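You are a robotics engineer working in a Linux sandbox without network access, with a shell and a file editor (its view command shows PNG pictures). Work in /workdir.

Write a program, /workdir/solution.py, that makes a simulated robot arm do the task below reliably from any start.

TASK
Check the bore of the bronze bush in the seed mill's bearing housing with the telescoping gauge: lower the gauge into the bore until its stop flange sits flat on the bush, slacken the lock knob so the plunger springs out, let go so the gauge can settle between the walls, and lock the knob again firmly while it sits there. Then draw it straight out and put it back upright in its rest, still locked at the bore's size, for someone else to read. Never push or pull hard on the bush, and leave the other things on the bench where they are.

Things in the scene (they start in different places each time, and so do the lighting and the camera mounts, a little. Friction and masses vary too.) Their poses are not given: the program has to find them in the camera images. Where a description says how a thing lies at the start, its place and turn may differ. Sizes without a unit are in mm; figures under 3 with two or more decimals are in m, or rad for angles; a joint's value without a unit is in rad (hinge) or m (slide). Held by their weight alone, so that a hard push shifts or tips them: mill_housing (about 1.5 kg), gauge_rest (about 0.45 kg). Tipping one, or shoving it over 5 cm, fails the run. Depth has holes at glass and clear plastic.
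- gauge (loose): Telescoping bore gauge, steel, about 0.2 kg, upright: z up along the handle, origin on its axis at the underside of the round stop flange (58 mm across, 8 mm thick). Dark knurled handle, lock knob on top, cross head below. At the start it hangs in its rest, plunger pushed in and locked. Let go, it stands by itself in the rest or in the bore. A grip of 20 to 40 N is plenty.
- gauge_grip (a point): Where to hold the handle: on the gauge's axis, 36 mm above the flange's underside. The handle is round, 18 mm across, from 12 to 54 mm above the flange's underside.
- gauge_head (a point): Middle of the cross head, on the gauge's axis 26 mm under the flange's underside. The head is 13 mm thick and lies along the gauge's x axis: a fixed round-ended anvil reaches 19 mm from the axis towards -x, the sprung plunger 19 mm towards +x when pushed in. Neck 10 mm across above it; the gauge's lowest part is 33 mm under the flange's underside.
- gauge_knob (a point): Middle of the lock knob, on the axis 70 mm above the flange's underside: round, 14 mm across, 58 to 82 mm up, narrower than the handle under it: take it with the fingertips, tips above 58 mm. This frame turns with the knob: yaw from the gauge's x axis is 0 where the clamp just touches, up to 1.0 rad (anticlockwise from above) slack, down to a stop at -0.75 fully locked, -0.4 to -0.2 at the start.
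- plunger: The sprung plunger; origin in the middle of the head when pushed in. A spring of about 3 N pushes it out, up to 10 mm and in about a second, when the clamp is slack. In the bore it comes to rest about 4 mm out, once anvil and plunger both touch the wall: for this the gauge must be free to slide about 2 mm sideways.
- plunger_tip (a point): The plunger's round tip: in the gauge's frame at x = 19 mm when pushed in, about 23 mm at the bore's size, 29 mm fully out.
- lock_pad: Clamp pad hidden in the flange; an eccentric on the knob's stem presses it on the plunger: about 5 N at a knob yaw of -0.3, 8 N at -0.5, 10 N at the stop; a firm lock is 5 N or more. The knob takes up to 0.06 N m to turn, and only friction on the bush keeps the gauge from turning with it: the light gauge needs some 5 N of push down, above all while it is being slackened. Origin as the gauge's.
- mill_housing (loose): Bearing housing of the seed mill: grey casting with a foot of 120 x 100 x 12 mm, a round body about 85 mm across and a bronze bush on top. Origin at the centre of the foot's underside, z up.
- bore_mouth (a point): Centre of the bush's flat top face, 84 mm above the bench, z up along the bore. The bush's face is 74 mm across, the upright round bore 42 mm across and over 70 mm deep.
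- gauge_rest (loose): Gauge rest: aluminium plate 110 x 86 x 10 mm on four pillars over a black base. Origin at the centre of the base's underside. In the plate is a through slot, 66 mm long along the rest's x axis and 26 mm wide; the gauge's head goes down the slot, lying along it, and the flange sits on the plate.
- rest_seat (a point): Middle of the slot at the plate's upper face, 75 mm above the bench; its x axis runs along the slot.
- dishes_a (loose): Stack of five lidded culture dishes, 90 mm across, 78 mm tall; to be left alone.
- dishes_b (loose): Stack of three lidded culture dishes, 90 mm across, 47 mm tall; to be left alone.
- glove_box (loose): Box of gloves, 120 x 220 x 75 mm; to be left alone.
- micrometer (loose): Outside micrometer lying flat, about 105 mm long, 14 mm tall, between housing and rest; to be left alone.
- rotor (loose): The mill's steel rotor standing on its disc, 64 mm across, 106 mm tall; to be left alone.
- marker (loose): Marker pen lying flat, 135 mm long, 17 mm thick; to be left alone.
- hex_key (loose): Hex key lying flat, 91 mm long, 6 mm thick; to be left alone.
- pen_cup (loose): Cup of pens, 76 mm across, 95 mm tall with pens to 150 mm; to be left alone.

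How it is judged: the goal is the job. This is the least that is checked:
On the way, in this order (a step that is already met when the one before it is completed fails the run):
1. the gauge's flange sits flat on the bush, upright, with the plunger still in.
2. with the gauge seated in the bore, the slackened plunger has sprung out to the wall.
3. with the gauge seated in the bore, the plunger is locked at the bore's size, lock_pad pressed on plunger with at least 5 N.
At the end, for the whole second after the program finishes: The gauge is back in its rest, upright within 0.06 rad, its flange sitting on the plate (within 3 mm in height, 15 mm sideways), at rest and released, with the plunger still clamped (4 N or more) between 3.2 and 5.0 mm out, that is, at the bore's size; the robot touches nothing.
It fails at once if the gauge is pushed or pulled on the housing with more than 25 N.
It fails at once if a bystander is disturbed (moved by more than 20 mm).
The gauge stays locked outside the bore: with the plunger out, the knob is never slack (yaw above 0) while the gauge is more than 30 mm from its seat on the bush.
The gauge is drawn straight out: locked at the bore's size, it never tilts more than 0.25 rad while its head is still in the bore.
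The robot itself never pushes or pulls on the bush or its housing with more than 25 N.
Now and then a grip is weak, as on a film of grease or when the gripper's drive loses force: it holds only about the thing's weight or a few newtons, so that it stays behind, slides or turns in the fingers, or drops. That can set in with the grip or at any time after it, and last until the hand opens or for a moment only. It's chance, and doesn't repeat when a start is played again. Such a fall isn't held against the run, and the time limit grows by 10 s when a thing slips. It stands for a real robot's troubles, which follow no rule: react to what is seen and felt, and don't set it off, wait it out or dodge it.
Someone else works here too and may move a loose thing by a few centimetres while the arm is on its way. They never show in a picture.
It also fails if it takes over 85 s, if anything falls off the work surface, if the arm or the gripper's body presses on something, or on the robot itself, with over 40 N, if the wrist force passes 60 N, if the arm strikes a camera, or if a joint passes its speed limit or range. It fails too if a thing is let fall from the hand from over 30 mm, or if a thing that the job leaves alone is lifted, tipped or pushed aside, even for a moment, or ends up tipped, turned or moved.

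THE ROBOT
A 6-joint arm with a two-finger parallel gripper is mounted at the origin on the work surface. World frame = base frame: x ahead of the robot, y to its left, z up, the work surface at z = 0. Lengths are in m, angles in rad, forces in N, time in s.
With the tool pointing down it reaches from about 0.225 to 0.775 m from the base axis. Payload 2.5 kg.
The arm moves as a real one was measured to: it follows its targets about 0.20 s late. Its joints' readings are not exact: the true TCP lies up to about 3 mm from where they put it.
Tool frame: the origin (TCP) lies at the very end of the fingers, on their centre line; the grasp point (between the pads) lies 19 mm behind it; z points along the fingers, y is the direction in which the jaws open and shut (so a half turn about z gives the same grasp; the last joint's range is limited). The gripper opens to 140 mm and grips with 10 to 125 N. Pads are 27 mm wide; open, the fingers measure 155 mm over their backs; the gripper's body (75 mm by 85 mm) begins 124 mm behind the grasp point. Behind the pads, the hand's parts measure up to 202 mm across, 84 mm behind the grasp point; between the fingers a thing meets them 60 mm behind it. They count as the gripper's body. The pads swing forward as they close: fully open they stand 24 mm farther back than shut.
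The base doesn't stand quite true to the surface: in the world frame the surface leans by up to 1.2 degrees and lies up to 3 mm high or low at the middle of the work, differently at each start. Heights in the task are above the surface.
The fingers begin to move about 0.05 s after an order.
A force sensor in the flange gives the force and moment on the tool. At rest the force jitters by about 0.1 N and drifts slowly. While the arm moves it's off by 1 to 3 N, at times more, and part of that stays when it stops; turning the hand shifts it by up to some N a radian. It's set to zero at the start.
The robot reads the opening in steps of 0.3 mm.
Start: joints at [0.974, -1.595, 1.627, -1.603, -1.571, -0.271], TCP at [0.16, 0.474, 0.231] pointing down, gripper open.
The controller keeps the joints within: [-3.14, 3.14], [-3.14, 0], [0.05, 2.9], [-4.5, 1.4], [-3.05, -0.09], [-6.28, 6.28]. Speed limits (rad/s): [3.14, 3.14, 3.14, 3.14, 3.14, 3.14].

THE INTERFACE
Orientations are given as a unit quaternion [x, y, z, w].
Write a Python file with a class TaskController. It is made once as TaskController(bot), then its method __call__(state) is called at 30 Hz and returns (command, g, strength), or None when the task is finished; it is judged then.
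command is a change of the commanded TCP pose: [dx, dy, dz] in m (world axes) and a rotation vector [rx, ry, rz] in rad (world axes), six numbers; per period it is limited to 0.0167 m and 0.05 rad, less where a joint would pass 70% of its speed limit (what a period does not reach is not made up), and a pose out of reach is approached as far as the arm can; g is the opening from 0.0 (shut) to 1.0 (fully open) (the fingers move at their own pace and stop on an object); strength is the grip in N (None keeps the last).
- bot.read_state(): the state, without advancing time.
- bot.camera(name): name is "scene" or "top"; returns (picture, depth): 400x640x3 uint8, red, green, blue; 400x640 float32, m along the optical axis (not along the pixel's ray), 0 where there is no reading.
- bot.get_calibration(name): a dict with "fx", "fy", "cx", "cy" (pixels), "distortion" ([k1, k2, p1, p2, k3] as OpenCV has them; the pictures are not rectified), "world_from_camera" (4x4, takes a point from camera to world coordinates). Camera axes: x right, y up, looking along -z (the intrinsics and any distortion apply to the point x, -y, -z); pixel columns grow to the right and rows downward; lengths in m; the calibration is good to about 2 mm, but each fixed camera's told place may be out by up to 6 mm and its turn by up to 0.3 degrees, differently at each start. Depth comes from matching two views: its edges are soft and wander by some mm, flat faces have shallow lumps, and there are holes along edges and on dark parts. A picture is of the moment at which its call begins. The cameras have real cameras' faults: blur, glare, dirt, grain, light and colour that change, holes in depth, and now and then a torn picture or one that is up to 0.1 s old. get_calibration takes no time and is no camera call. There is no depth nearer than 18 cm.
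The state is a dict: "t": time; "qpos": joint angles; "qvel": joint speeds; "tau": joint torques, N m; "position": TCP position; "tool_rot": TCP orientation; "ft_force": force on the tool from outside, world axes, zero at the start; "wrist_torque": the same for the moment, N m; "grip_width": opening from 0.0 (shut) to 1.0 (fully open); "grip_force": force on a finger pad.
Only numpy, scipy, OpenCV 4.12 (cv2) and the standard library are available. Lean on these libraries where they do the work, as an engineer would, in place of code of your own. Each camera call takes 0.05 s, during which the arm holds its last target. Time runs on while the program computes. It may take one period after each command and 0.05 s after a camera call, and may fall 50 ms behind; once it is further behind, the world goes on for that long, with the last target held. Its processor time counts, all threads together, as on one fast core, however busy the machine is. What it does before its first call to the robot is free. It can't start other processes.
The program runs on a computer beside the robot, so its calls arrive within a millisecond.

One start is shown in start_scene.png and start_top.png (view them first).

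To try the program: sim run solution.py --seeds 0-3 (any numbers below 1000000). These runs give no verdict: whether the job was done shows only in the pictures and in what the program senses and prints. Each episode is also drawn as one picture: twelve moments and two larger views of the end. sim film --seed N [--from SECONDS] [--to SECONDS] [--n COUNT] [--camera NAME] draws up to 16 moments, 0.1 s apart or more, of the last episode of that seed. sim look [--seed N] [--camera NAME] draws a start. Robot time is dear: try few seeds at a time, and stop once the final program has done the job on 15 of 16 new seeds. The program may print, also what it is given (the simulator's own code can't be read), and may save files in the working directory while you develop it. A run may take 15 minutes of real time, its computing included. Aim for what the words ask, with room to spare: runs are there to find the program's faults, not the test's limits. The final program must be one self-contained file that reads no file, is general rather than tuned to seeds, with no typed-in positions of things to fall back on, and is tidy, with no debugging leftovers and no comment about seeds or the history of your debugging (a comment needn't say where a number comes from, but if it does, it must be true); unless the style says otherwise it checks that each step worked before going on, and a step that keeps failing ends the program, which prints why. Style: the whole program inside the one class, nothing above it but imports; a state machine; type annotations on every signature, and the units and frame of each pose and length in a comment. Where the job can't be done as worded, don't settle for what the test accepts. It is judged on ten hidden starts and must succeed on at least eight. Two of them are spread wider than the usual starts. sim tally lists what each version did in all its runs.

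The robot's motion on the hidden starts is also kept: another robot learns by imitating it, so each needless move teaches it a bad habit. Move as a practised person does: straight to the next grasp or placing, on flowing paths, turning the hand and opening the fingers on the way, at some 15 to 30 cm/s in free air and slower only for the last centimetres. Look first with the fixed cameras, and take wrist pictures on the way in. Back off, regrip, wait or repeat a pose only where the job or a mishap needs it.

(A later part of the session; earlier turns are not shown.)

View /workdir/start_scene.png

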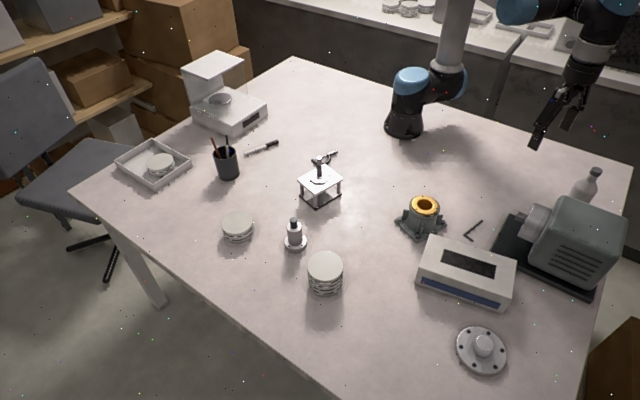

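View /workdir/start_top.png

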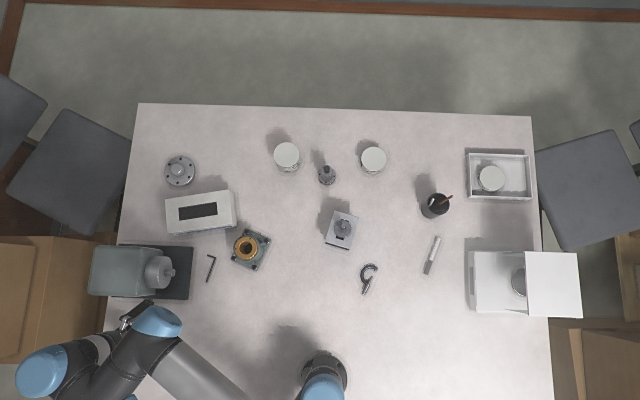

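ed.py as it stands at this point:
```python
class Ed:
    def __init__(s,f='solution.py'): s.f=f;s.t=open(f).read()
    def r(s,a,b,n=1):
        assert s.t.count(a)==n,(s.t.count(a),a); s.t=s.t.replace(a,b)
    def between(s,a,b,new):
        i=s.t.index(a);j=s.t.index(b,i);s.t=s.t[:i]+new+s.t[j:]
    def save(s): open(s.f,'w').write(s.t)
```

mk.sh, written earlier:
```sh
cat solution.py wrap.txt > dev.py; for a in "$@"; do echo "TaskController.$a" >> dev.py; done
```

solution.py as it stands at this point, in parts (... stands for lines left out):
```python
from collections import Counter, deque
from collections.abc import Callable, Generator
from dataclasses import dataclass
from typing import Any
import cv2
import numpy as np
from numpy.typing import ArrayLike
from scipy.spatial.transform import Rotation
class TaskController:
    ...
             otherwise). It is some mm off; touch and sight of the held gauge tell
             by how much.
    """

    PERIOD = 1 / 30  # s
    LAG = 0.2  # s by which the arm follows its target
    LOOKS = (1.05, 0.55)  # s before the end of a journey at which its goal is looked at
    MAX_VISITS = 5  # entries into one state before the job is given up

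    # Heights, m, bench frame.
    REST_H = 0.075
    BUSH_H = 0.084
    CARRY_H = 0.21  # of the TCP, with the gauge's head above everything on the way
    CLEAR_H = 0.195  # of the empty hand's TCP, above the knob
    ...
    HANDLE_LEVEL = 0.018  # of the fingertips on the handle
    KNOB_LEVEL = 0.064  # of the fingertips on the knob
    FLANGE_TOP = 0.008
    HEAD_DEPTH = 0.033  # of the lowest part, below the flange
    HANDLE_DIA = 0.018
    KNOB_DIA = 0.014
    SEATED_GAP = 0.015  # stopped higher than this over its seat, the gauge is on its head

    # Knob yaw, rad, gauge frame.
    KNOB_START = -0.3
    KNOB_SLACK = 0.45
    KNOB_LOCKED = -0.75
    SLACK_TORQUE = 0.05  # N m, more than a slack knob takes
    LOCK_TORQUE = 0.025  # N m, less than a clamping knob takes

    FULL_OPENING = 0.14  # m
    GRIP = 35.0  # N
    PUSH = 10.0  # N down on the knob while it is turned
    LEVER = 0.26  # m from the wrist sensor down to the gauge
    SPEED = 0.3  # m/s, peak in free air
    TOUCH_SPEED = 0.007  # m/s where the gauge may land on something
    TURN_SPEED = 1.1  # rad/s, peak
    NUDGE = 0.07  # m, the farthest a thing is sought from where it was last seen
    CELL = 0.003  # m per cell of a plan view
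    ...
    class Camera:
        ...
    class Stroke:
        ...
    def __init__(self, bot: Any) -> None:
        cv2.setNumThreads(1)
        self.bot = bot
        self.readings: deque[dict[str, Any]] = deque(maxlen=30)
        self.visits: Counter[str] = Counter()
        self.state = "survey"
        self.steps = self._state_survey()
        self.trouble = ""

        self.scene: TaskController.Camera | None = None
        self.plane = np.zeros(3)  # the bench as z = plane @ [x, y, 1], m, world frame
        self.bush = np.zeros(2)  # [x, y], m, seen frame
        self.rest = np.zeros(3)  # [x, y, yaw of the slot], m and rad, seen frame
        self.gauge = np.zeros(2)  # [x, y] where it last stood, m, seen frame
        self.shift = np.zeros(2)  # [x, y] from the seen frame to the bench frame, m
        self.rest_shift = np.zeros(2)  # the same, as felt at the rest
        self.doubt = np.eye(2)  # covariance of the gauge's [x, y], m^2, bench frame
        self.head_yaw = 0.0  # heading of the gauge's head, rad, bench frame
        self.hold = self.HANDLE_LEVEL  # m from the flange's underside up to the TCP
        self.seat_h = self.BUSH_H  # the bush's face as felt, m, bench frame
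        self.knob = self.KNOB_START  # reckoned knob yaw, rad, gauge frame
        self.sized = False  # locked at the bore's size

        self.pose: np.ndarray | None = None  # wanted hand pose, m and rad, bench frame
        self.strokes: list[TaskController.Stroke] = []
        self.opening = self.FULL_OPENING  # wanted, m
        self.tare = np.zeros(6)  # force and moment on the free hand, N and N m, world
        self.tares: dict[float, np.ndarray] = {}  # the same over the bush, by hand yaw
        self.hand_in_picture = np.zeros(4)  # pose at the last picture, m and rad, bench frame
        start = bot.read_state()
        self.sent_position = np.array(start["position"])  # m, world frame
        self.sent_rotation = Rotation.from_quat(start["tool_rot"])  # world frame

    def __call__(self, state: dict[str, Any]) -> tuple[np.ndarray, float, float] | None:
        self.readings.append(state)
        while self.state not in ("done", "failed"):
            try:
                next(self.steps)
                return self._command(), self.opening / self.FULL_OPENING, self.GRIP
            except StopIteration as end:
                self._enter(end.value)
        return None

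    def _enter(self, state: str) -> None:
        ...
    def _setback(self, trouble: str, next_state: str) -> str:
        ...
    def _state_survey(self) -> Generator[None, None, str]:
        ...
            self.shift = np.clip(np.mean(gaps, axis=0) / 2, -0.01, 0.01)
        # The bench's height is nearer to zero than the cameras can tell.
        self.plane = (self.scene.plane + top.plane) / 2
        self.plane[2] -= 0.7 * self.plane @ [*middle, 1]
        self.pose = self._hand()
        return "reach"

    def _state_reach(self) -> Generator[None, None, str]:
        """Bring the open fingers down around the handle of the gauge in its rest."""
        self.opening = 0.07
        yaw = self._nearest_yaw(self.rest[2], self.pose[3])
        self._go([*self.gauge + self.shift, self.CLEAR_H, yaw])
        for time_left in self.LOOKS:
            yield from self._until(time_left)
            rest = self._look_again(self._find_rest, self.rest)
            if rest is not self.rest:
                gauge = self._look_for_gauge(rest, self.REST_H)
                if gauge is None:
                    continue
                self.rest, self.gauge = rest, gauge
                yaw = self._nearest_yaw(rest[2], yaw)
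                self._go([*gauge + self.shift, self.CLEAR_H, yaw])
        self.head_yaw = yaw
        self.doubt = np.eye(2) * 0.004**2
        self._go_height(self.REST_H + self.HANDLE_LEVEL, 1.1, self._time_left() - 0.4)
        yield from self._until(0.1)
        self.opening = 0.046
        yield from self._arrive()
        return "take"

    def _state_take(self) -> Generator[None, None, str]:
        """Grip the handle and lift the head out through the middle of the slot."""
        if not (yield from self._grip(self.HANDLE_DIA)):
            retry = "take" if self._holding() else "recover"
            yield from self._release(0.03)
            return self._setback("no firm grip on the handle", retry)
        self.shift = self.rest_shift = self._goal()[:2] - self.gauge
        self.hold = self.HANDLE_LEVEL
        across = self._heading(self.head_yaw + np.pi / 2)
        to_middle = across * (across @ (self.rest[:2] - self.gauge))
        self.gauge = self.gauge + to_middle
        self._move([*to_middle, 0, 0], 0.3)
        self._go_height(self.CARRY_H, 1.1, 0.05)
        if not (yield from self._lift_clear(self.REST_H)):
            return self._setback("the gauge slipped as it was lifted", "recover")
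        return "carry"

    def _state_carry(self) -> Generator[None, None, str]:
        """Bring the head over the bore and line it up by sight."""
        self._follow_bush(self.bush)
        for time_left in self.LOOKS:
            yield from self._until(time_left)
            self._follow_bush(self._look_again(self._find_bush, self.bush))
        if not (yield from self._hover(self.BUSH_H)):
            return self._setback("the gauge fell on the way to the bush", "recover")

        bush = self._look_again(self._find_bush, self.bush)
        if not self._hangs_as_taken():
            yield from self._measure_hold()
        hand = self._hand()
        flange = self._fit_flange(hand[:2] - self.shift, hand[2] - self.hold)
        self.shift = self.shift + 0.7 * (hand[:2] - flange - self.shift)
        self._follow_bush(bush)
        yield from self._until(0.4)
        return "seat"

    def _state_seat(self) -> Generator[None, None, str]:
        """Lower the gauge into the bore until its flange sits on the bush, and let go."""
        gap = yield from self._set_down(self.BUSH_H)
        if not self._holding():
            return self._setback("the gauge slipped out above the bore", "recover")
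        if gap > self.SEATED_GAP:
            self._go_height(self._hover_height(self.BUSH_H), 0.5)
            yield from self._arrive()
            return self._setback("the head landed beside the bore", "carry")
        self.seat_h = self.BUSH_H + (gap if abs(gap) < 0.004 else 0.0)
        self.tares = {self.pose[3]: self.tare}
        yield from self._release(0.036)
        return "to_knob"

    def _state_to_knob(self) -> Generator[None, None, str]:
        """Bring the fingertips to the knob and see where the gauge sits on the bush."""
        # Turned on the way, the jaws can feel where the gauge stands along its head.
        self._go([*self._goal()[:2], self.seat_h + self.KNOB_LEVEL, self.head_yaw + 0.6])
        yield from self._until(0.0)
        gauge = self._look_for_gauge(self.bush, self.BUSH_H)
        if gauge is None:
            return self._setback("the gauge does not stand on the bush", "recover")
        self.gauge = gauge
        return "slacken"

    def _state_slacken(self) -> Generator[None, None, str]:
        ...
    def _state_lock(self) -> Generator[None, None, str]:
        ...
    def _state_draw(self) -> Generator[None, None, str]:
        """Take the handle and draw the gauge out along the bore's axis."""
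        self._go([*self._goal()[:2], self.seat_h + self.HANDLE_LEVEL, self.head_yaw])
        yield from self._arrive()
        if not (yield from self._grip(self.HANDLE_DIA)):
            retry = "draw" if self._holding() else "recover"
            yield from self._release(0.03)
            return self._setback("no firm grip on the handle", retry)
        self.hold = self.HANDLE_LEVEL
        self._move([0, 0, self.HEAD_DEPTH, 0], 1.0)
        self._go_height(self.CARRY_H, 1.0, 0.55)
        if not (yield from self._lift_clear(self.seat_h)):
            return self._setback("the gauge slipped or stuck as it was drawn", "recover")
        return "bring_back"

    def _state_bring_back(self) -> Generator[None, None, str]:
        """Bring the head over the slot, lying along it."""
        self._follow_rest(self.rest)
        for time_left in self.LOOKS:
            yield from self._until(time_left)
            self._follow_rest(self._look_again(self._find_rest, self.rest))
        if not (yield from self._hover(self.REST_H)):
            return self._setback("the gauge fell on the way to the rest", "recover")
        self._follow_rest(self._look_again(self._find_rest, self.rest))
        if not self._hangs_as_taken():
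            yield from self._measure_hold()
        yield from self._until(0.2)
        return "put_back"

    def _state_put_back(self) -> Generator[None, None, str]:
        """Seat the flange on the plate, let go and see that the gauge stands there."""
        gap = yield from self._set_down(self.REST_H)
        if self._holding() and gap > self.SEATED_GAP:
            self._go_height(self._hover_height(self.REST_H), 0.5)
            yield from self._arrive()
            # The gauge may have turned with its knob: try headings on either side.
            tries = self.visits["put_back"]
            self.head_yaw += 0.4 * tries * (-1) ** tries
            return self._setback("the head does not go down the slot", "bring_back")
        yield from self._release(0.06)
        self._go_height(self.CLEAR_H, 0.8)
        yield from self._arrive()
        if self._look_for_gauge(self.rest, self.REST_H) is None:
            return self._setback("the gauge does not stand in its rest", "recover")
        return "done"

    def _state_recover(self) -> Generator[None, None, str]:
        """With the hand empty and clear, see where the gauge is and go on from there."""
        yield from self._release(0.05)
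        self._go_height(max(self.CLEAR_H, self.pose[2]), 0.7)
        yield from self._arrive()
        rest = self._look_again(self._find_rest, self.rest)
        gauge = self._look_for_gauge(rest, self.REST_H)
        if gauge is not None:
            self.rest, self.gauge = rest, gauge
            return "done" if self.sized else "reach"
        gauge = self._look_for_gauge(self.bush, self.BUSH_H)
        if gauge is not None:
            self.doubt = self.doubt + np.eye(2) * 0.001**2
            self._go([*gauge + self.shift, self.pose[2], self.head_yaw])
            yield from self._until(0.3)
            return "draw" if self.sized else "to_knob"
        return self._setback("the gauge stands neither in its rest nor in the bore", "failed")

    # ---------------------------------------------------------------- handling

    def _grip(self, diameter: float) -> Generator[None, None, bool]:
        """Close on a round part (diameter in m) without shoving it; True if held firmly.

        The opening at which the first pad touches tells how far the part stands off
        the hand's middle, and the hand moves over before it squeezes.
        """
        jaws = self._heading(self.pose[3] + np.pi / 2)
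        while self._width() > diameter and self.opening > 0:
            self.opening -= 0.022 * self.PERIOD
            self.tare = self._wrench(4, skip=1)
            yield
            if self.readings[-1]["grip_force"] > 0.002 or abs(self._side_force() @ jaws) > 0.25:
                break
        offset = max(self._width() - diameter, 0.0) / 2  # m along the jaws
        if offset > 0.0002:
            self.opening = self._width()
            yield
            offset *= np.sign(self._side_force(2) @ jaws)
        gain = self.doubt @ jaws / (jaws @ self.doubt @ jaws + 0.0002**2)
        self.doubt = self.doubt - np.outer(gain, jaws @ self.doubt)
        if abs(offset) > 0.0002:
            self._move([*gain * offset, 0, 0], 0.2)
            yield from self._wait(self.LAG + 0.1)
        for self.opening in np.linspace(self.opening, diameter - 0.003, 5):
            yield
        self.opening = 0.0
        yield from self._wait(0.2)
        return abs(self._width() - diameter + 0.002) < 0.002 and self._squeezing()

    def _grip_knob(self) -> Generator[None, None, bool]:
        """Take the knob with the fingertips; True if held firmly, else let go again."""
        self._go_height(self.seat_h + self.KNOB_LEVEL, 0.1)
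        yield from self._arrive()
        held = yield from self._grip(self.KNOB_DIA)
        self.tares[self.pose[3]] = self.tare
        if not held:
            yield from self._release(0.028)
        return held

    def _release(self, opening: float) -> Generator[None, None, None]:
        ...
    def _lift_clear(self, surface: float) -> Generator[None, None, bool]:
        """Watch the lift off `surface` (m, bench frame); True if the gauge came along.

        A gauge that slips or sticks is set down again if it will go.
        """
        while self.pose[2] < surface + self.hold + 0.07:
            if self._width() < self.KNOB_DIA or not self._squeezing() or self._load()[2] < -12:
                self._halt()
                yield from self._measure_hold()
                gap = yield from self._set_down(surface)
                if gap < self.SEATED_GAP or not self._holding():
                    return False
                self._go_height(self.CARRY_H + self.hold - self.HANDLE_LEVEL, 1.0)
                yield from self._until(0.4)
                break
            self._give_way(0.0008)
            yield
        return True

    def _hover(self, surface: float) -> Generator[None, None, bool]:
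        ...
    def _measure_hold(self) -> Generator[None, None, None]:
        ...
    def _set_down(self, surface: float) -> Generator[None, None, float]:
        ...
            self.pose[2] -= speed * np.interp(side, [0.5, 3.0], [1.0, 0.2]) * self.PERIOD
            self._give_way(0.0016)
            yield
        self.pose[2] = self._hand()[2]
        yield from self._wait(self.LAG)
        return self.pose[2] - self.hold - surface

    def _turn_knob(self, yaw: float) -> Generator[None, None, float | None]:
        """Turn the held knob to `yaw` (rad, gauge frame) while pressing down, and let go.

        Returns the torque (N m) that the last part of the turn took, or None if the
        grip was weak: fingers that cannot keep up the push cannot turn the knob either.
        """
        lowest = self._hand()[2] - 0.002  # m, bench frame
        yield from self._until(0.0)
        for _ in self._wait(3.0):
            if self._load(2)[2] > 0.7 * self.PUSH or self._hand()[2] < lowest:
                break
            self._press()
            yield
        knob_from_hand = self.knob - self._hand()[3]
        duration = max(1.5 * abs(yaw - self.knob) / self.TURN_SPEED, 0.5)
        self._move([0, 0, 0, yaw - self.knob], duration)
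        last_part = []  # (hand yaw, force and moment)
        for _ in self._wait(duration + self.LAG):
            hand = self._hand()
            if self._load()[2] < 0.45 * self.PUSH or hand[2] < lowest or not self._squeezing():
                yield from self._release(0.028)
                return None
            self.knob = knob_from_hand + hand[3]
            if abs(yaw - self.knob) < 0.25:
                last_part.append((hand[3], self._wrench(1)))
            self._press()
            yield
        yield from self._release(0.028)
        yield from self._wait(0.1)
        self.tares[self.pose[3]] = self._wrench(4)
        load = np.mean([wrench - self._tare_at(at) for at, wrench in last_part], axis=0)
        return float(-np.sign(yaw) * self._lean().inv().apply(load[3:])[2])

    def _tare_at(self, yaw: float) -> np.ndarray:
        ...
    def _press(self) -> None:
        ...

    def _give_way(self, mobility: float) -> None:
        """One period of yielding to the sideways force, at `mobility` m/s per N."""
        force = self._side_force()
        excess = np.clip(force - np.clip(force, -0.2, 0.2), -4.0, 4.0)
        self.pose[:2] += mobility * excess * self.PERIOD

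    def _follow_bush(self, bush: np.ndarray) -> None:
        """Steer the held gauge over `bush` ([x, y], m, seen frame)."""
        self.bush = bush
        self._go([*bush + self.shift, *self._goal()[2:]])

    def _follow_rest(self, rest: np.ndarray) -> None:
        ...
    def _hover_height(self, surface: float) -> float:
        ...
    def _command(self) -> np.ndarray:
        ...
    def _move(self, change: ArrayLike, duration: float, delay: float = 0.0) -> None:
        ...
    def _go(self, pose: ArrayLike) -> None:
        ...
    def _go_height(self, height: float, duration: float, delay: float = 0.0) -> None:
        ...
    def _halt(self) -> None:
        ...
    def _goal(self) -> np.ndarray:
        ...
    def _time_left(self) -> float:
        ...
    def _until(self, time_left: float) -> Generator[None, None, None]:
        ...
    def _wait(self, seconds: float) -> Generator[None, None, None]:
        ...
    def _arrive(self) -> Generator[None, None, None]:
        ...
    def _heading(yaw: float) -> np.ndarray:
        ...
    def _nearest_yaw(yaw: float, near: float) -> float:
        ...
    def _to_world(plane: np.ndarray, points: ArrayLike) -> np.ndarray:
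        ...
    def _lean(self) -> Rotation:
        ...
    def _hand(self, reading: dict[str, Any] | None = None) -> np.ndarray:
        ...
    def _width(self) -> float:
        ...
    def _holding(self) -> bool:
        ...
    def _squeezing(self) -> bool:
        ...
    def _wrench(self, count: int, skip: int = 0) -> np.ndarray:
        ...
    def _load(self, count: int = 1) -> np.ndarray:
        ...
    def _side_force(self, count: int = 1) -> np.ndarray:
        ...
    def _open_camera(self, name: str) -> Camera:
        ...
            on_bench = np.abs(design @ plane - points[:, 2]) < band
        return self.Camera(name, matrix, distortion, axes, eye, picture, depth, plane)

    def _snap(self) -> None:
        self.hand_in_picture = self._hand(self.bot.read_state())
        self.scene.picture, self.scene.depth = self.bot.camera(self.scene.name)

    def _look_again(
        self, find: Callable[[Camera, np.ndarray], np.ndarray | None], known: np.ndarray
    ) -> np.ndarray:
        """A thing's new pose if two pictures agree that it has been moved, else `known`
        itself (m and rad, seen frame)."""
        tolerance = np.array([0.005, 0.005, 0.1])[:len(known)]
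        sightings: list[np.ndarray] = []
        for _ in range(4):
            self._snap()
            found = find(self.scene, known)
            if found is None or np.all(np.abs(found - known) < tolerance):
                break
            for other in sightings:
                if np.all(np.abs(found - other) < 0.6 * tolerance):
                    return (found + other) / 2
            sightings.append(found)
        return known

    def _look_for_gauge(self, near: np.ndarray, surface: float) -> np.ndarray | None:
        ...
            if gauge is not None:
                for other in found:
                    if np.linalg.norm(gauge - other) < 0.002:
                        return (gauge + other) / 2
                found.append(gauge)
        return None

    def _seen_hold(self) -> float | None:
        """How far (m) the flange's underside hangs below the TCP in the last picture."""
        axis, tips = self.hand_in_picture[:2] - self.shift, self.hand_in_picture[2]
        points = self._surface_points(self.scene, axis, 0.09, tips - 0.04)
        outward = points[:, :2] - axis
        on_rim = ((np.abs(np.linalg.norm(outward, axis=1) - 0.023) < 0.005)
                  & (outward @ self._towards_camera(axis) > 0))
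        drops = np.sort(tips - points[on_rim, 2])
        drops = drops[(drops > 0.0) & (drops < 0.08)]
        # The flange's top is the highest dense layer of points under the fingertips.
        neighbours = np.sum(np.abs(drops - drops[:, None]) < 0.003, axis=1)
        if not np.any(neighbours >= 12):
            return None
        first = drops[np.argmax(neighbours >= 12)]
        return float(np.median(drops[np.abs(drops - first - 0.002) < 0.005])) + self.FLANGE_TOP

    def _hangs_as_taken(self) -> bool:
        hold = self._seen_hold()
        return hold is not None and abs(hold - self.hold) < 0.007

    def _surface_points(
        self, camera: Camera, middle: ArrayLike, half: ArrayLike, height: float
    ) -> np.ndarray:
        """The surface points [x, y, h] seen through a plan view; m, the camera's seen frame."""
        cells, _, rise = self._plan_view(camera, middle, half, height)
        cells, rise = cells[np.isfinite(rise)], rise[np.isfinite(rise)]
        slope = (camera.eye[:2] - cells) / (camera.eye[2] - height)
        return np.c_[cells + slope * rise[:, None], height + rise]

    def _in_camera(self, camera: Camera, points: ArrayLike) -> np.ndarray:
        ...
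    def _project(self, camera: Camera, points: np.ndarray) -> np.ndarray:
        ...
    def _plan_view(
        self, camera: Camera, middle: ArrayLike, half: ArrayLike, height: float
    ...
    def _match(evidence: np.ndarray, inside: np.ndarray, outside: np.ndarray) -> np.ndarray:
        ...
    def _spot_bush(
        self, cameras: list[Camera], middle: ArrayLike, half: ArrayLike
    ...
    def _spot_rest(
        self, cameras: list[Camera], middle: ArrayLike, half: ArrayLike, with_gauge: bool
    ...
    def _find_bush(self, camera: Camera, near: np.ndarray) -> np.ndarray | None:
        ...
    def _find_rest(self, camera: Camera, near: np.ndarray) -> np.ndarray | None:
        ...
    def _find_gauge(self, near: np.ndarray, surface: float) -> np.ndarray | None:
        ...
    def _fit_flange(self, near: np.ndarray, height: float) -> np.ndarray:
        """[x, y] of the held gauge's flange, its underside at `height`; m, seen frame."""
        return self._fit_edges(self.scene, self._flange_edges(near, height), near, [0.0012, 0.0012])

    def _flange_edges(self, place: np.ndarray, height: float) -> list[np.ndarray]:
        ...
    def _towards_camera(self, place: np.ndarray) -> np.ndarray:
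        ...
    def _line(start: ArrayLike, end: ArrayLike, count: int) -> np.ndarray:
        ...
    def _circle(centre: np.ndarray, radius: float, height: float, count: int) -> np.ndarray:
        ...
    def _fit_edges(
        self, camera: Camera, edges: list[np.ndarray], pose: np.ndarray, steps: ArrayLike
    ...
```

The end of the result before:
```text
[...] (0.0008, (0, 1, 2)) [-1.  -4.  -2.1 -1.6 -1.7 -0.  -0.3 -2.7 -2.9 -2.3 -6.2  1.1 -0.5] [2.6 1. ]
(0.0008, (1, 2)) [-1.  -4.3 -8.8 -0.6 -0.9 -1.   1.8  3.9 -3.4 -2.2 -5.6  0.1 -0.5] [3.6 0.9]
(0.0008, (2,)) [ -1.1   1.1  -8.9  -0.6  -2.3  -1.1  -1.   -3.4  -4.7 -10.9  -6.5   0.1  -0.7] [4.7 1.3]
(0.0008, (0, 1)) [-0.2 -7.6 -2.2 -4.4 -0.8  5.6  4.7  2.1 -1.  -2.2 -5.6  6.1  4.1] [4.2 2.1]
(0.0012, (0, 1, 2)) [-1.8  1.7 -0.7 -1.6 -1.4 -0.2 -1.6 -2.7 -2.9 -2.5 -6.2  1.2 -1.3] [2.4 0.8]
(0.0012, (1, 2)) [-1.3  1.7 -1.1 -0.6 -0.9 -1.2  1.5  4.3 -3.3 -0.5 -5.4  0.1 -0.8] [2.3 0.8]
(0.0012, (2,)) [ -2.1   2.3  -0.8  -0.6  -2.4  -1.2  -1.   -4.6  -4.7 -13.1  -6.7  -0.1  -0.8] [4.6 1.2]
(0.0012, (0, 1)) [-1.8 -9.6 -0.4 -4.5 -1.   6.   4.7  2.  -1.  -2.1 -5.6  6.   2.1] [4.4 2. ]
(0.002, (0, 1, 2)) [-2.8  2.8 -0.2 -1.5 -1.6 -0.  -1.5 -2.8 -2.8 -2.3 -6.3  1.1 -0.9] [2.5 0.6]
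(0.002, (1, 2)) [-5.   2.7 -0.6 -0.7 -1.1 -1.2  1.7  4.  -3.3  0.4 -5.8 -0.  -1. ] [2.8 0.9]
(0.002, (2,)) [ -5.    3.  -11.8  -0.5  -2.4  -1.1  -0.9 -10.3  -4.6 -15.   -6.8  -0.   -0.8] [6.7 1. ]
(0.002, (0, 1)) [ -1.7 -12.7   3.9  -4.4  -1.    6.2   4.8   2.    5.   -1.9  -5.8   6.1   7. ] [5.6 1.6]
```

```bash
cd /workdir; python3 - <<'E'
from ed import Ed
e=Ed()
e.between("    def _state_reach(","    def _state_to_knob(",'''    def _state_reach(self) -> Generator[None, None, str]:
        """Bring the open fingers down around the handle of the gauge in its rest."""
        self.opening = 0.09
        self._follow_gauge()
        for time_left in self.LOOKS:
            yield from self._until(time_left)
            if self._gauge_was_moved():
                self._follow_gauge()
        self._go_height(self.REST_H + self.HANDLE_LEVEL, 1.1, self._time_left() - 0.4)
        yield from self._until(0.55)
        if self._gauge_was_moved():
            self._halt()
            self._go_height(self.CLEAR_H, 0.4)
            yield from self._until(0.2)
            return self._setback("the rest was moved from under the hand", "reach")
        yield from self._until(0.2)
        self.opening = 0.05
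        self.doubt = np.eye(2) * 0.004**2
        return "take"

    def _state_take(self) -> Generator[None, None, str]:
        """Grip the handle and lift the head out through the middle of the slot."""
        if not (yield from self._grip_handle(self.REST_H)):
            return (yield from self._regrip("no firm grip on the handle"))
        self.shift = self.rest_shift = self._goal()[:2] - self.gauge
        across = self._heading(self.head_yaw + np.pi / 2)
        self._move([*across * (across @ (self.rest[:2] - self.gauge)), 0, 0], 0.3)
        self._go_height(self.CARRY_H, 1.1, 0.05)
        if not (yield from self._lift_clear(self.REST_H)):
            self.gauge = self.pose[:2] - self.shift
            return (yield from self._regrip("the gauge slipped or stuck as it was lifted"))
        return "carry"

    def _state_carry(self) -> Generator[None, None, str]:
        """Bring the head over the bore."""
        self._follow_bush(self.bush)
        for time_left in self.LOOKS:
            yield from self._until(time_left)
            self._follow_bush(self._look_for_bush())
        if not (yield from self._hover(self.BUSH_H)):
            return self._setback("the gauge fell on the way to the bush", "recover")
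        return "line_up"

    def _state_line_up(self) -> Generator[None, None, str]:
        """Line the gauge up with the bore, seeing both in one picture."""
        bush = self._look_for_bush()
        if bush is not self.bush:
            self.misses = 0
            self._follow_bush(bush)
            yield from self._arrive()
            bush = self._look_for_bush()
        yield from self._check_hold()
        hand = self._hand()
        flange = self._fit_flange(hand[:2] - self.shift, hand[2] - self.hold)
        correction, sight = hand[:2] - flange - self.shift, self._towards_camera(bush)
        # Along the line of sight the fit is weak, and useless if the gauge's height is in doubt.
        correction -= (1.0 if self.slipped else 0.3) * sight * (sight @ correction)
        self.shift = self.shift + correction
        self.bush = bush
        search = sight * self.SEARCH[self.misses % len(self.SEARCH)]
        self._go([*bush + self.shift + search, *self._goal()[2:]])
        yield from self._until(0.4)
        return "seat"

    def _state_seat(self) -> Generator[None, None, str]:
        """Lower the gauge into the bore until its flange sits on the bush, and let go."""
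        gap = yield from self._set_down(self.BUSH_H)
        if not self._holding():
            return self._setback("the gauge slipped out above the bore", "recover")
        if gap > self.SEATED_GAP:
            self.misses += 1
            yield from self._back_off(self.BUSH_H)
            return self._setback("the head landed beside the bore", "line_up")
        self.seat_h = self.BUSH_H + (gap if abs(gap) < 0.004 and not self.slipped else 0.0)
        self.tares = {self.pose[3]: self.tare}
        yield from self._release(0.036)
        return "to_knob"

''')
e.between('''        self._go([*self._goal()[:2], self.seat_h + self.HANDLE_LEVEL''',"        self._move([0, 0, self.HEAD_DEPTH",'''        if not (yield from self._grip_handle(self.seat_h)):
            return (yield from self._regrip("no firm grip on the handle"))
''')
e.r('''self._setback("the gauge slipped or stuck as it was drawn", "recover")''','''(yield from self._regrip("the gauge slipped or stuck as it was drawn"))''')
e.between('''            self._follow_rest(self._look_again''',"        yield from self._release(0.06)",'''            self._follow_rest(self._look_for_rest())
        if not (yield from self._hover(self.REST_H)):
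            return self._setback("the gauge fell on the way to the rest", "recover")
        return "put_back"

    def _state_put_back(self) -> Generator[None, None, str]:
        """Seat the flange on the plate, let go and see that the gauge stands there."""
        self._follow_rest(self._look_for_rest())
        yield from self._check_hold()
        if self.strokes:
            yield from self._arrive()
        gap = yield from self._set_down(self.REST_H)
        if self._holding() and gap > self.SEATED_GAP:
            yield from self._back_off(self.REST_H)
            # The gauge may have turned with its knob: try headings on either side.
            tries = self.visits["put_back"] - 1
            self.head_yaw += 0.4 * tries * (-1) ** tries
            return self._setback("the head does not go down the slot", "put_back")
''')
e.r("        rest = self._look_again(self._find_rest, self.rest)\n","        rest = self._look_for_rest()\n")
e.r("self.opening -= 0.022 * self.PERIOD","self.opening -= speed * self.PERIOD")
e.r('''    def _grip(self, diameter: float) -> Generator[None, None, bool]:
        """Close on a round part (diameter in m) without shoving it; True if held firmly.''','''    def _grip(self, diameter: float, speed: float) -> Generator[None, None, bool]:
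        """Close at `speed` (m/s) on a round part of `diameter` (m); True if held firmly.''')
e.r("and the hand moves over before it squeezes.","and the hand moves over before it squeezes, so as not to shove it.")
e.r('''        for self.opening in np.linspace(self.opening, diameter - 0.003, 5):
            yield
''','''        while self.opening > diameter - 0.002:
            self.opening -= 2 * speed * self.PERIOD
            yield
''')
e.r("        return abs(self._width() - diameter + 0.002) < 0.002 and self._squeezing()\n",'''        self.slipped = False
        return abs(self._width() - diameter + 0.002) < 0.002 and self._squeezing()

    def _grip_handle(self, surface: float) -> Generator[None, None, bool]:
        """Take the gauge standing on `surface` (m, bench frame); True if held firmly."""
        self._go([*self._goal()[:2], surface + self.HANDLE_LEVEL, self.head_yaw])
        yield from self._arrive()
        self.hold = self.HANDLE_LEVEL
        return (yield from self._grip(self.HANDLE_DIA, 0.032))

    def _regrip(self, trouble: str) -> Generator[None, None, str]:
        """Open for another try at this state, unless the gauge has left the fingers."""
        if not self._holding():
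            return self._setback(trouble, "recover")
        yield from self._release(0.034)
        return self._setback(trouble, self.state)
''')
e.r("self._grip(self.KNOB_DIA)","self._grip(self.KNOB_DIA, 0.022)")
e.between("        while self.pose[2] < surface + self.hold + 0.07:","    def _turn_knob(",'''        start = self.pose[2]  # m, bench frame
        while self.pose[2] < start + 0.07:
            if self.slipped or self._width() < self.KNOB_DIA or self._load()[2] < -12:
                self.slipped = True
                self._halt()
                yield from self._lower(surface, start)
                if self.pose[2] > start + self.SEATED_GAP:
                    yield from self._check_hold()
                if self.pose[2] - self.hold - surface < self.SEATED_GAP or not self._holding():
                    return False
                self._go_height(self.CARRY_H + self.hold - self.HANDLE_LEVEL, 1.0)
                yield from self._until(0.4)
                break
            self._give_way(0.0008)
            yield
        return True

    def _hover(self, surface: float) -> Generator[None, None, bool]:
        """End the journey with the head just over `surface` (m, bench frame); True if the
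        gauge is still held."""
        yield from self._check_hold()
        if self._holding():
            self._go_height(self._hover_height(surface), 0.8, self._time_left() - 0.5)
            yield from self._arrive()
        return self._holding()

    def _back_off(self, surface: float) -> Generator[None, None, None]:
        """Lift the head just clear of `surface` (m, bench frame) again."""
        self._go_height(max(self._hover_height(surface), self.pose[2] + 0.008), 0.4)
        yield from self._arrive()

    def _check_hold(self) -> Generator[None, None, None]:
        """If a slip was felt or shows in the last picture, stop and see how far it went."""
        hold = self._seen_hold()
        if not self.slipped and (hold is None or abs(hold - self.hold) < 0.01):
            return
        yield from self._arrive()
        holds = []
        for _ in range(3):
            self._snap()
            holds.append(self._seen_hold() or self.hold)
        if abs(np.median(holds) - self.hold) > 0.008:
            self.hold, self.slipped = float(np.median(holds)), True

    def _set_down(self, surface: float) -> Generator[None, None, float]:
        """Lower the hanging gauge until it bears; returns the flange's height (m) above
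        `surface` (m, bench frame)."""
        self.tare = self._wrench(3)
        yield from self._lower(surface, surface + self.HANDLE_LEVEL - 0.008)
        return self.pose[2] - self.hold - surface

    def _lower(self, surface: float, floor: float) -> Generator[None, None, None]:
        """Lower the gauge to `surface` until it bears or the TCP is down at `floor` (both m,
        bench frame), giving way to edges that guide its head."""
        slow, fast = self.TOUCH_SPEED, 0.022  # m/s
        gaps = [0.003, 0.009, 0.025, 0.028, 0.035, 0.04]  # m; slow as head and flange arrive
        while self._holding() and self._load()[2] < 4.0 and self._hand()[2] > floor:
            gap = self.pose[2] - self.hold - surface
            speed = slow if self.slipped else np.interp(gap, gaps, [slow, fast, fast, slow, slow, fast])
            speed *= np.interp(np.linalg.norm(self._side_force()), [0.5, 3.0], [1.0, 0.2])
            self.pose[2] -= speed * self.PERIOD
            self._give_way(0.0016)
            yield
        self.pose[2] = self._hand()[2]
        yield from self._wait(self.LAG)

''')
e.r("        self.readings.append(state)\n","        self.readings.append(state)\n        self.slipped |= not self._squeezing()\n")
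e.r("        self.seat_h = self.BUSH_H  #","        self.slipped = False  # the grip has failed since it was made, so `hold` is in doubt\n        self.misses = 0  # tries at the bore that landed beside it\n        self.seat_h = self.BUSH_H  #")
e.r("    NUDGE =","    SEARCH = (0.0, -0.007, 0.007, -0.013, 0.013)  # m along the line of sight, try by try\n    NUDGE =")
e.r("MAX_VISITS = 5","MAX_VISITS = 6")
e.r("or hand[2] < lowest or not self._squeezing():","or hand[2] < lowest or self.slipped:")
e.r("    def _follow_bush(",'''    def _follow_gauge(self) -> None:
        """Steer the open hand over the gauge in its rest, jaws across the slot."""
        self.head_yaw = self._nearest_yaw(self.rest[2], self._goal()[3])
        self._go([*self.gauge + self.shift, self.CLEAR_H, self.head_yaw])

    def _follow_bush(''')
e.r('''                return
            yield

    # ---''','''                return
            yield
        if np.linalg.norm((self._hand() - self.pose)[:3]) > 0.002:
            # The robot has cut some command short: steer on from where it is.
            self._sync(self.readings[-1])
            yield from self._wait(3 * self.LAG)

    def _sync(self, reading: dict[str, Any]) -> None:
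        """Take the robot's target to be the pose in `reading`."""
        self.sent_position = np.array(reading["position"])  # m, world frame
        self.sent_rotation = Rotation.from_quat(reading["tool_rot"])  # world frame

    # ---''')
e.between("        start = bot.read_state()","\n    def __call__","        self._sync(bot.read_state())\n")
e.between("    def _look_again(","        sightings: list",'''    def _look_for_bush(self) -> np.ndarray:
        return self._look_again(self._find_bush, self.bush, np.array([0.003, 0.003]))

    def _look_for_rest(self) -> np.ndarray:
        return self._look_again(self._find_rest, self.rest, np.array([0.004, 0.004, 0.1]))

    def _gauge_was_moved(self) -> bool:
        """Look at the rest with the gauge in it; if they have been moved, note where to."""
        rest = self._look_for_rest()
        gauge = None if rest is self.rest else self._look_for_gauge(rest, self.REST_H)
        if gauge is None or np.linalg.norm(gauge - self.gauge) < 0.007:
            return False
        self.rest, self.gauge = rest, gauge
        return True

    def _look_again(
        self, find: Callable[[Camera, np.ndarray], np.ndarray | None], known: np.ndarray,
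        tolerance: np.ndarray,
    ) -> np.ndarray:
        """A thing's new pose if two pictures agree that it has moved by over `tolerance`,
        else `known` itself (m and rad, seen frame)."""
''')
e.r('''        drops = drops[(drops > 0.0) & (drops < 0.08)]
''','''        least, most = (0.0, 0.047) if self._width() > self.KNOB_DIA else (0.04, 0.078)
        drops = drops[(drops > least) & (drops < most)]  # held by the handle or by the knob
''')
e.between("    def _hangs_as_taken(","    def _surface_points(","")
e.r("near, [0.0012, 0.0012])","near, [0.0015, 0.0015])")
e.r("LOCK_TORQUE = 0.025","LOCK_TORQUE = 0.018")
e.save()
w=Ed('wrap.txt')
w.r("def _grip(s,d):","def _grip(s,d,v=.03):");w.r("super()._grip(d)","super()._grip(d,v)")
w.r("('take','carry','lock')","('take','line_up','lock')")
w.r("[int(-np.sign(y)*1e3*M[m,2].mean()) for k in np.arange(.4,-.81,-.15) if (m:=mv&(abs(K-k)<.075)).any()],","")
w.r("L=s.log[n:]\n","L=s.log[n:-8]\n")
w.r("    def _seen_hold","""    def _look_again(s,f,k,t):
        r=super()._look_again(f,k,t)
        if r is not k: print('MOVED',s.state,(r-k)*1e3,end=' ')
        return r
    def _seen_hold""")
w.save()
E
cat > go.sh <<'E'
sim run $1 --seeds $2 | grep -v -E "drawn, picture|is back in its rest" | sed 's/(forces smoothed.*limit)//'
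E
sh mk.sh; sh go.sh dev.py 8-9;  sh go.sh dev.py 16-21
```

```text
seed 8: ran (49.01 s, 0.29 s of it while the program computed)
  peaks : {'wrist_N': 10.43, 'joint_speed': 0.34}; upsets: ['mill_housing was moved 16 mm at 9.1 s']
  printed:
    bush [542.7 188.8] rest [ 502.5 -140.1 -122.8] g-r [ 0.8 -2.1] shift [-3.2 -1.4]
    grip [-0.2 -1.3] take 7.3 shift [-3.4 -2.7]; hold 19.8 MOVED line_up [ 9.  12.8] hold 18.2 line_up 10.7 shift [-2.8 -1.7]; set gap 0.8 gave [-0. -0.] peak 9.1 hold 18.0
    seated g-b [0.9 0.4] across 0.5
    grip [-4.   0.6] turn 19 moved [-1.1  0.5 -0.4] side 2.2 Fz 8.1..10.8
    grip [-0.5  0. ] turn 32 moved [ 0.  -0.8 -0.6] side 2.0 Fz 8.6..10.7
    lock 23.7 shift [-7.6 -1.3]; grip [0. 0.] hold 19.1 hold 17.2 set gap 0.3 gave [0. 0.] peak 9.4 hold 18.0
    DONE at 34.0
    grip [0. 0.] PLUNGER 3.74 [ 12.6 -11.7]
    saved 0.35095_7730
seed 9: ran (47.18 s, 0.27 s of it while the program computed)
  peaks : {'wrist_N': 10.42, 'joint_speed': 0.34}; upsets: ['mill_housing was moved 22 mm at 8.1 s']
  printed:
    bush [ 424.9 -207.2] rest [488.5 206.9 409.1] g-r [3.8 1.8] shift [ 4.5 -1. ]
    grip [ 1.1 -2.6] take 5.9 shift [ 5.6 -3.6]; hold 14.9 MOVED line_up [-19.3 -10.3] hold 19.6 line_up 9.8 shift [ 7.9 -2. ]; set gap 0.9 gave [0. 0.] peak 11.8 hold 18.0
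    seated g-b [3.3 3.3] across 1.7
    grip [-6.6 -2.7] turn 31 moved [-0.4 -1.  -0.4] side 2.4 Fz 7.8..11.2
    grip [-2.6 -1.3] turn 35 moved [-0.3  0.2 -0.4] side 1.8 Fz 8.7..11.0
    lock 22.4 shift [-1.4 -7.3]; grip [0. 0.] hold 21.0 hold 19.9 set gap 0.3 gave [0. 0.] peak 9.0 hold 18.0
    DONE at 33.2
    grip [0. 0.] PLUNGER 3.91 [15.  -9.1]
    saved 0.33752_7729
2 run
seed 16: ran (47.39 s, 0.26 s of it while the program computed)
  peaks : {'wrist_N': 10.04, 'joint_speed': 0.34}; upsets: ['mill_housing was moved 20 mm at 7.8 s']
  printed:
    bush [ 575.3 -278.5] rest [570.2 129.2 353.5] g-r [ 4.4 -0.5] shift [-1.3 -5.1]
    grip [-0.6  1.6] take 6.4 shift [-1.9 -3.5]; MOVED carry [19.6 -3.9] hold 20.2 hold 16.8 line_up 9.3 shift [ 1.8 -3. ]; set gap 0.4 gave [-0.2  0. ] peak 8.0 hold 18.0
    seated g-b [1.5 3.4] across 2.6
    grip [-1.5 -0.5] turn 14 moved [-0.1 -1.9 -0.5] side 1.9 Fz 7.7..10.7
    grip [-2.2 -1. ] turn 37 moved [-0.1 -0.1 -0.6] side 1.7 Fz 8.1..10.7
    lock 22.5 shift [-1.7 -6.9]; grip [ 0.1 -0.3] hold 19.2 hold 18.3 set gap 0.3 gave [0. 0.] peak 8.1 hold 18.0
    DONE at 33.5
    grip [0. 0.] PLUNGER 4.23 [ 12.5 -11.3]
    saved 0.32509_7816
seed 17: ran (47.9 s, 0.25 s of it while the program computed)
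  peaks : {'wrist_N': 11.08, 'joint_speed': 0.34}
  printed:
    bush [463.1  83.1] rest [ 506.1 -287.8  122.8] g-r [-1.4 -1.8] shift [-6.5  2.5]
    grip [ 0.3 -2.8] take 7.9 shift [-6.2 -0.3]; hold 18.6 hold 19.9 line_up 10.4 shift [-5.8 -0.5]; set gap -0.4 gave [ 0. -0.] peak 9.3 hold 18.0
    seated g-b [1.  0.9] across 0.7
    grip [-0.8 -0.1] turn 21 moved [-0.9 -0.1 -0.4] side 2.4 Fz 7.9..12.4
    grip [-2.  -0.4] turn 32 moved [ 0.  -0.5 -0.4] side 2.0 Fz 8.2..11.7
    lock 23.4 shift [-8.7 -1.8]; grip [0. 0.] hold 17.9 hold 17.7 set gap 0.3 gave [0. 0.] peak 9.0 hold 18.0
    DONE at 33.8
    grip [0. 0.] PLUNGER 3.76 [ 12.7 -11.6]
    saved 0.34292_7804
seed 18: ran (46.02 s, 0.27 s of it while the program computed)
  peaks : {'wrist_N': 10.28, 'joint_speed': 0.34}; upsets: ['mill_housing was moved 35 mm at 7.2 s']
  printed:
    bush [675. -51.] rest [481.5 124.2  79.4] g-r [4.5 0.2] shift [-0.8 -1.5]
    grip [ 0.5 -6.5] take 6.0 shift [-0.2 -8.1]; hold 19.7 MOVED line_up [30.3 16.5] hold 20.1 line_up 9.3 shift [ 4.4 -8. ]; set gap 0.8 gave [0.6 0.1] peak 8.1 hold 18.0
    seated g-b [-0.7 -1.1] across -1.1
    grip [-7.7 -0.5] turn 21 moved [-1.2  0.7 -0.5] side 2.1 Fz 7.3..11.3
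    grip [0. 0.] turn 33 moved [ 0.3 -0.5 -0.7] side 1.7 Fz 7.6..11.3
    lock 22.0 shift [-2.9 -8.3]; grip [0. 0.] hold 19.9 hold 19.1 set gap 0.3 gave [0. 0.] peak 9.0 hold 18.0
    DONE at 32.0
    grip [0. 0.] PLUNGER 3.93 [ 11.1 -12.9]
    saved 0.31032_7804
seed 19: ran (54.13 s, 0.26 s of it while the program computed)
  peaks : {'wrist_N': 10.26, 'joint_speed': 0.42}
  printed:
    bush [ 572.9 -200.2] rest [ 597.7   35.1 -439.9] g-r [-0.9 -2.5] shift [3.8 2.4]
    grip [1.7 3.5] take 6.8 shift [5.4 5.9]; hold 14.3 hold 18.5 line_up 8.9 shift [2.  1.7]; set gap 0.5 gave [-0. -0.] peak 7.4 hold 18.0
    seated g-b [4.6 4.8] across -6.3
    grip [ 2.4 -1.2] turn 14 moved [-2.  -4.4 -0.5] side 2.1 Fz 7.9..10.5
    grip [-2.2  0.9] turn 37 moved [-0.7  1.4 -0.5] side 1.9 Fz 7.3..11.2
    lock 21.8 shift [-0.2 -1.8]; grip [0. 0.] hold 17.6 hold 17.1 set gap 0.3 gave [-0.2 -0.7] peak 8.1 hold 18.0
    DONE at 31.8
    grip [0. 0.] PLUNGER -19.26 [ 23.5 -23.8]
    saved 0.32987_7826
seed 20: ran (49.6 s, 0.27 s of it while the program computed)
  peaks : {'wrist_N': 10.32, 'joint_speed': 0.34}; upsets: ['mill_housing was moved 26 mm at 7.3 s']
  printed:
    bush [ 483.1 -266.8] rest [448.5 102.5  27. ] g-r [-2.2 -2. ] shift [-0.5 -0.5]
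    grip [ 0.  -1.7] take 6.1 shift [-0.4 -2.2]; MOVED carry [-21.8  16. ] hold 17.5 hold 24.7 hold 27.7 hold 25.5 hold 22.1 hold 20.7 hold 22.5 hold 21.1 line_up 10.0 shift [-3.3  0.6]; set gap 4.3 gave [0.4 0. ] peak 8.9 hold 18.0
    seated g-b [1.5 0.8] across 0.8
    grip [1.6 0. ] turn 23 moved [ 0.  -0.2 -0.5] side 2.2 Fz 7.8..10.8
    grip [-0.5 -0. ] turn 33 moved [-0.7  0.4 -0.5] side 2.1 Fz 8.8..11.2
    lock 25.4 shift [-2.   0.3]; grip [0. 0.] hold 20.3 hold 18.9 set gap 1.2 gave [0. 0.] peak 10.6 hold 18.0
    DONE at 35.6
    grip [0. 0.] PLUNGER 4.08 [ 12.5 -11.4]
    saved 0.32792_7881
seed 21: ran (46.65 s, 0.23 s of it while the program computed)
  peaks : {'wrist_N': 10.52, 'joint_speed': 0.34}
  printed:
    bush [ 526.8 -218.7] rest [460.  254.5 239. ] g-r [-1.7 -2.9] shift [3.6 3. ]
    grip [ 0.8 -3.3] take 5.6 shift [ 4.4 -0.3]; hold 17.3 hold 21.5 line_up 8.8 shift [0.7 2.5]; set gap 1.7 gave [ 0. -0.] peak 7.7 hold 18.0
    seated g-b [-5.7 -3.5] across -2.0
    grip [0. 0.] turn 22 moved [-0.6  0.9 -0.5] side 1.7 Fz 8.0..11.0
    grip [-0.9 -0.3] turn 38 moved [ 0.5 -0.4 -0.5] side 1.8 Fz 8.1..10.5
    lock 21.3 shift [0.2 2.4]; grip [ 0.  -0.3] hold 19.1 hold 20.0 set gap 0.4 gave [-0.  0.] peak 9.4 hold 18.0
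    DONE at 32.6
    grip [0. 0.] PLUNGER 3.86 [ 14.1 -10.1]
    saved 0.36420_7884
6 run
```

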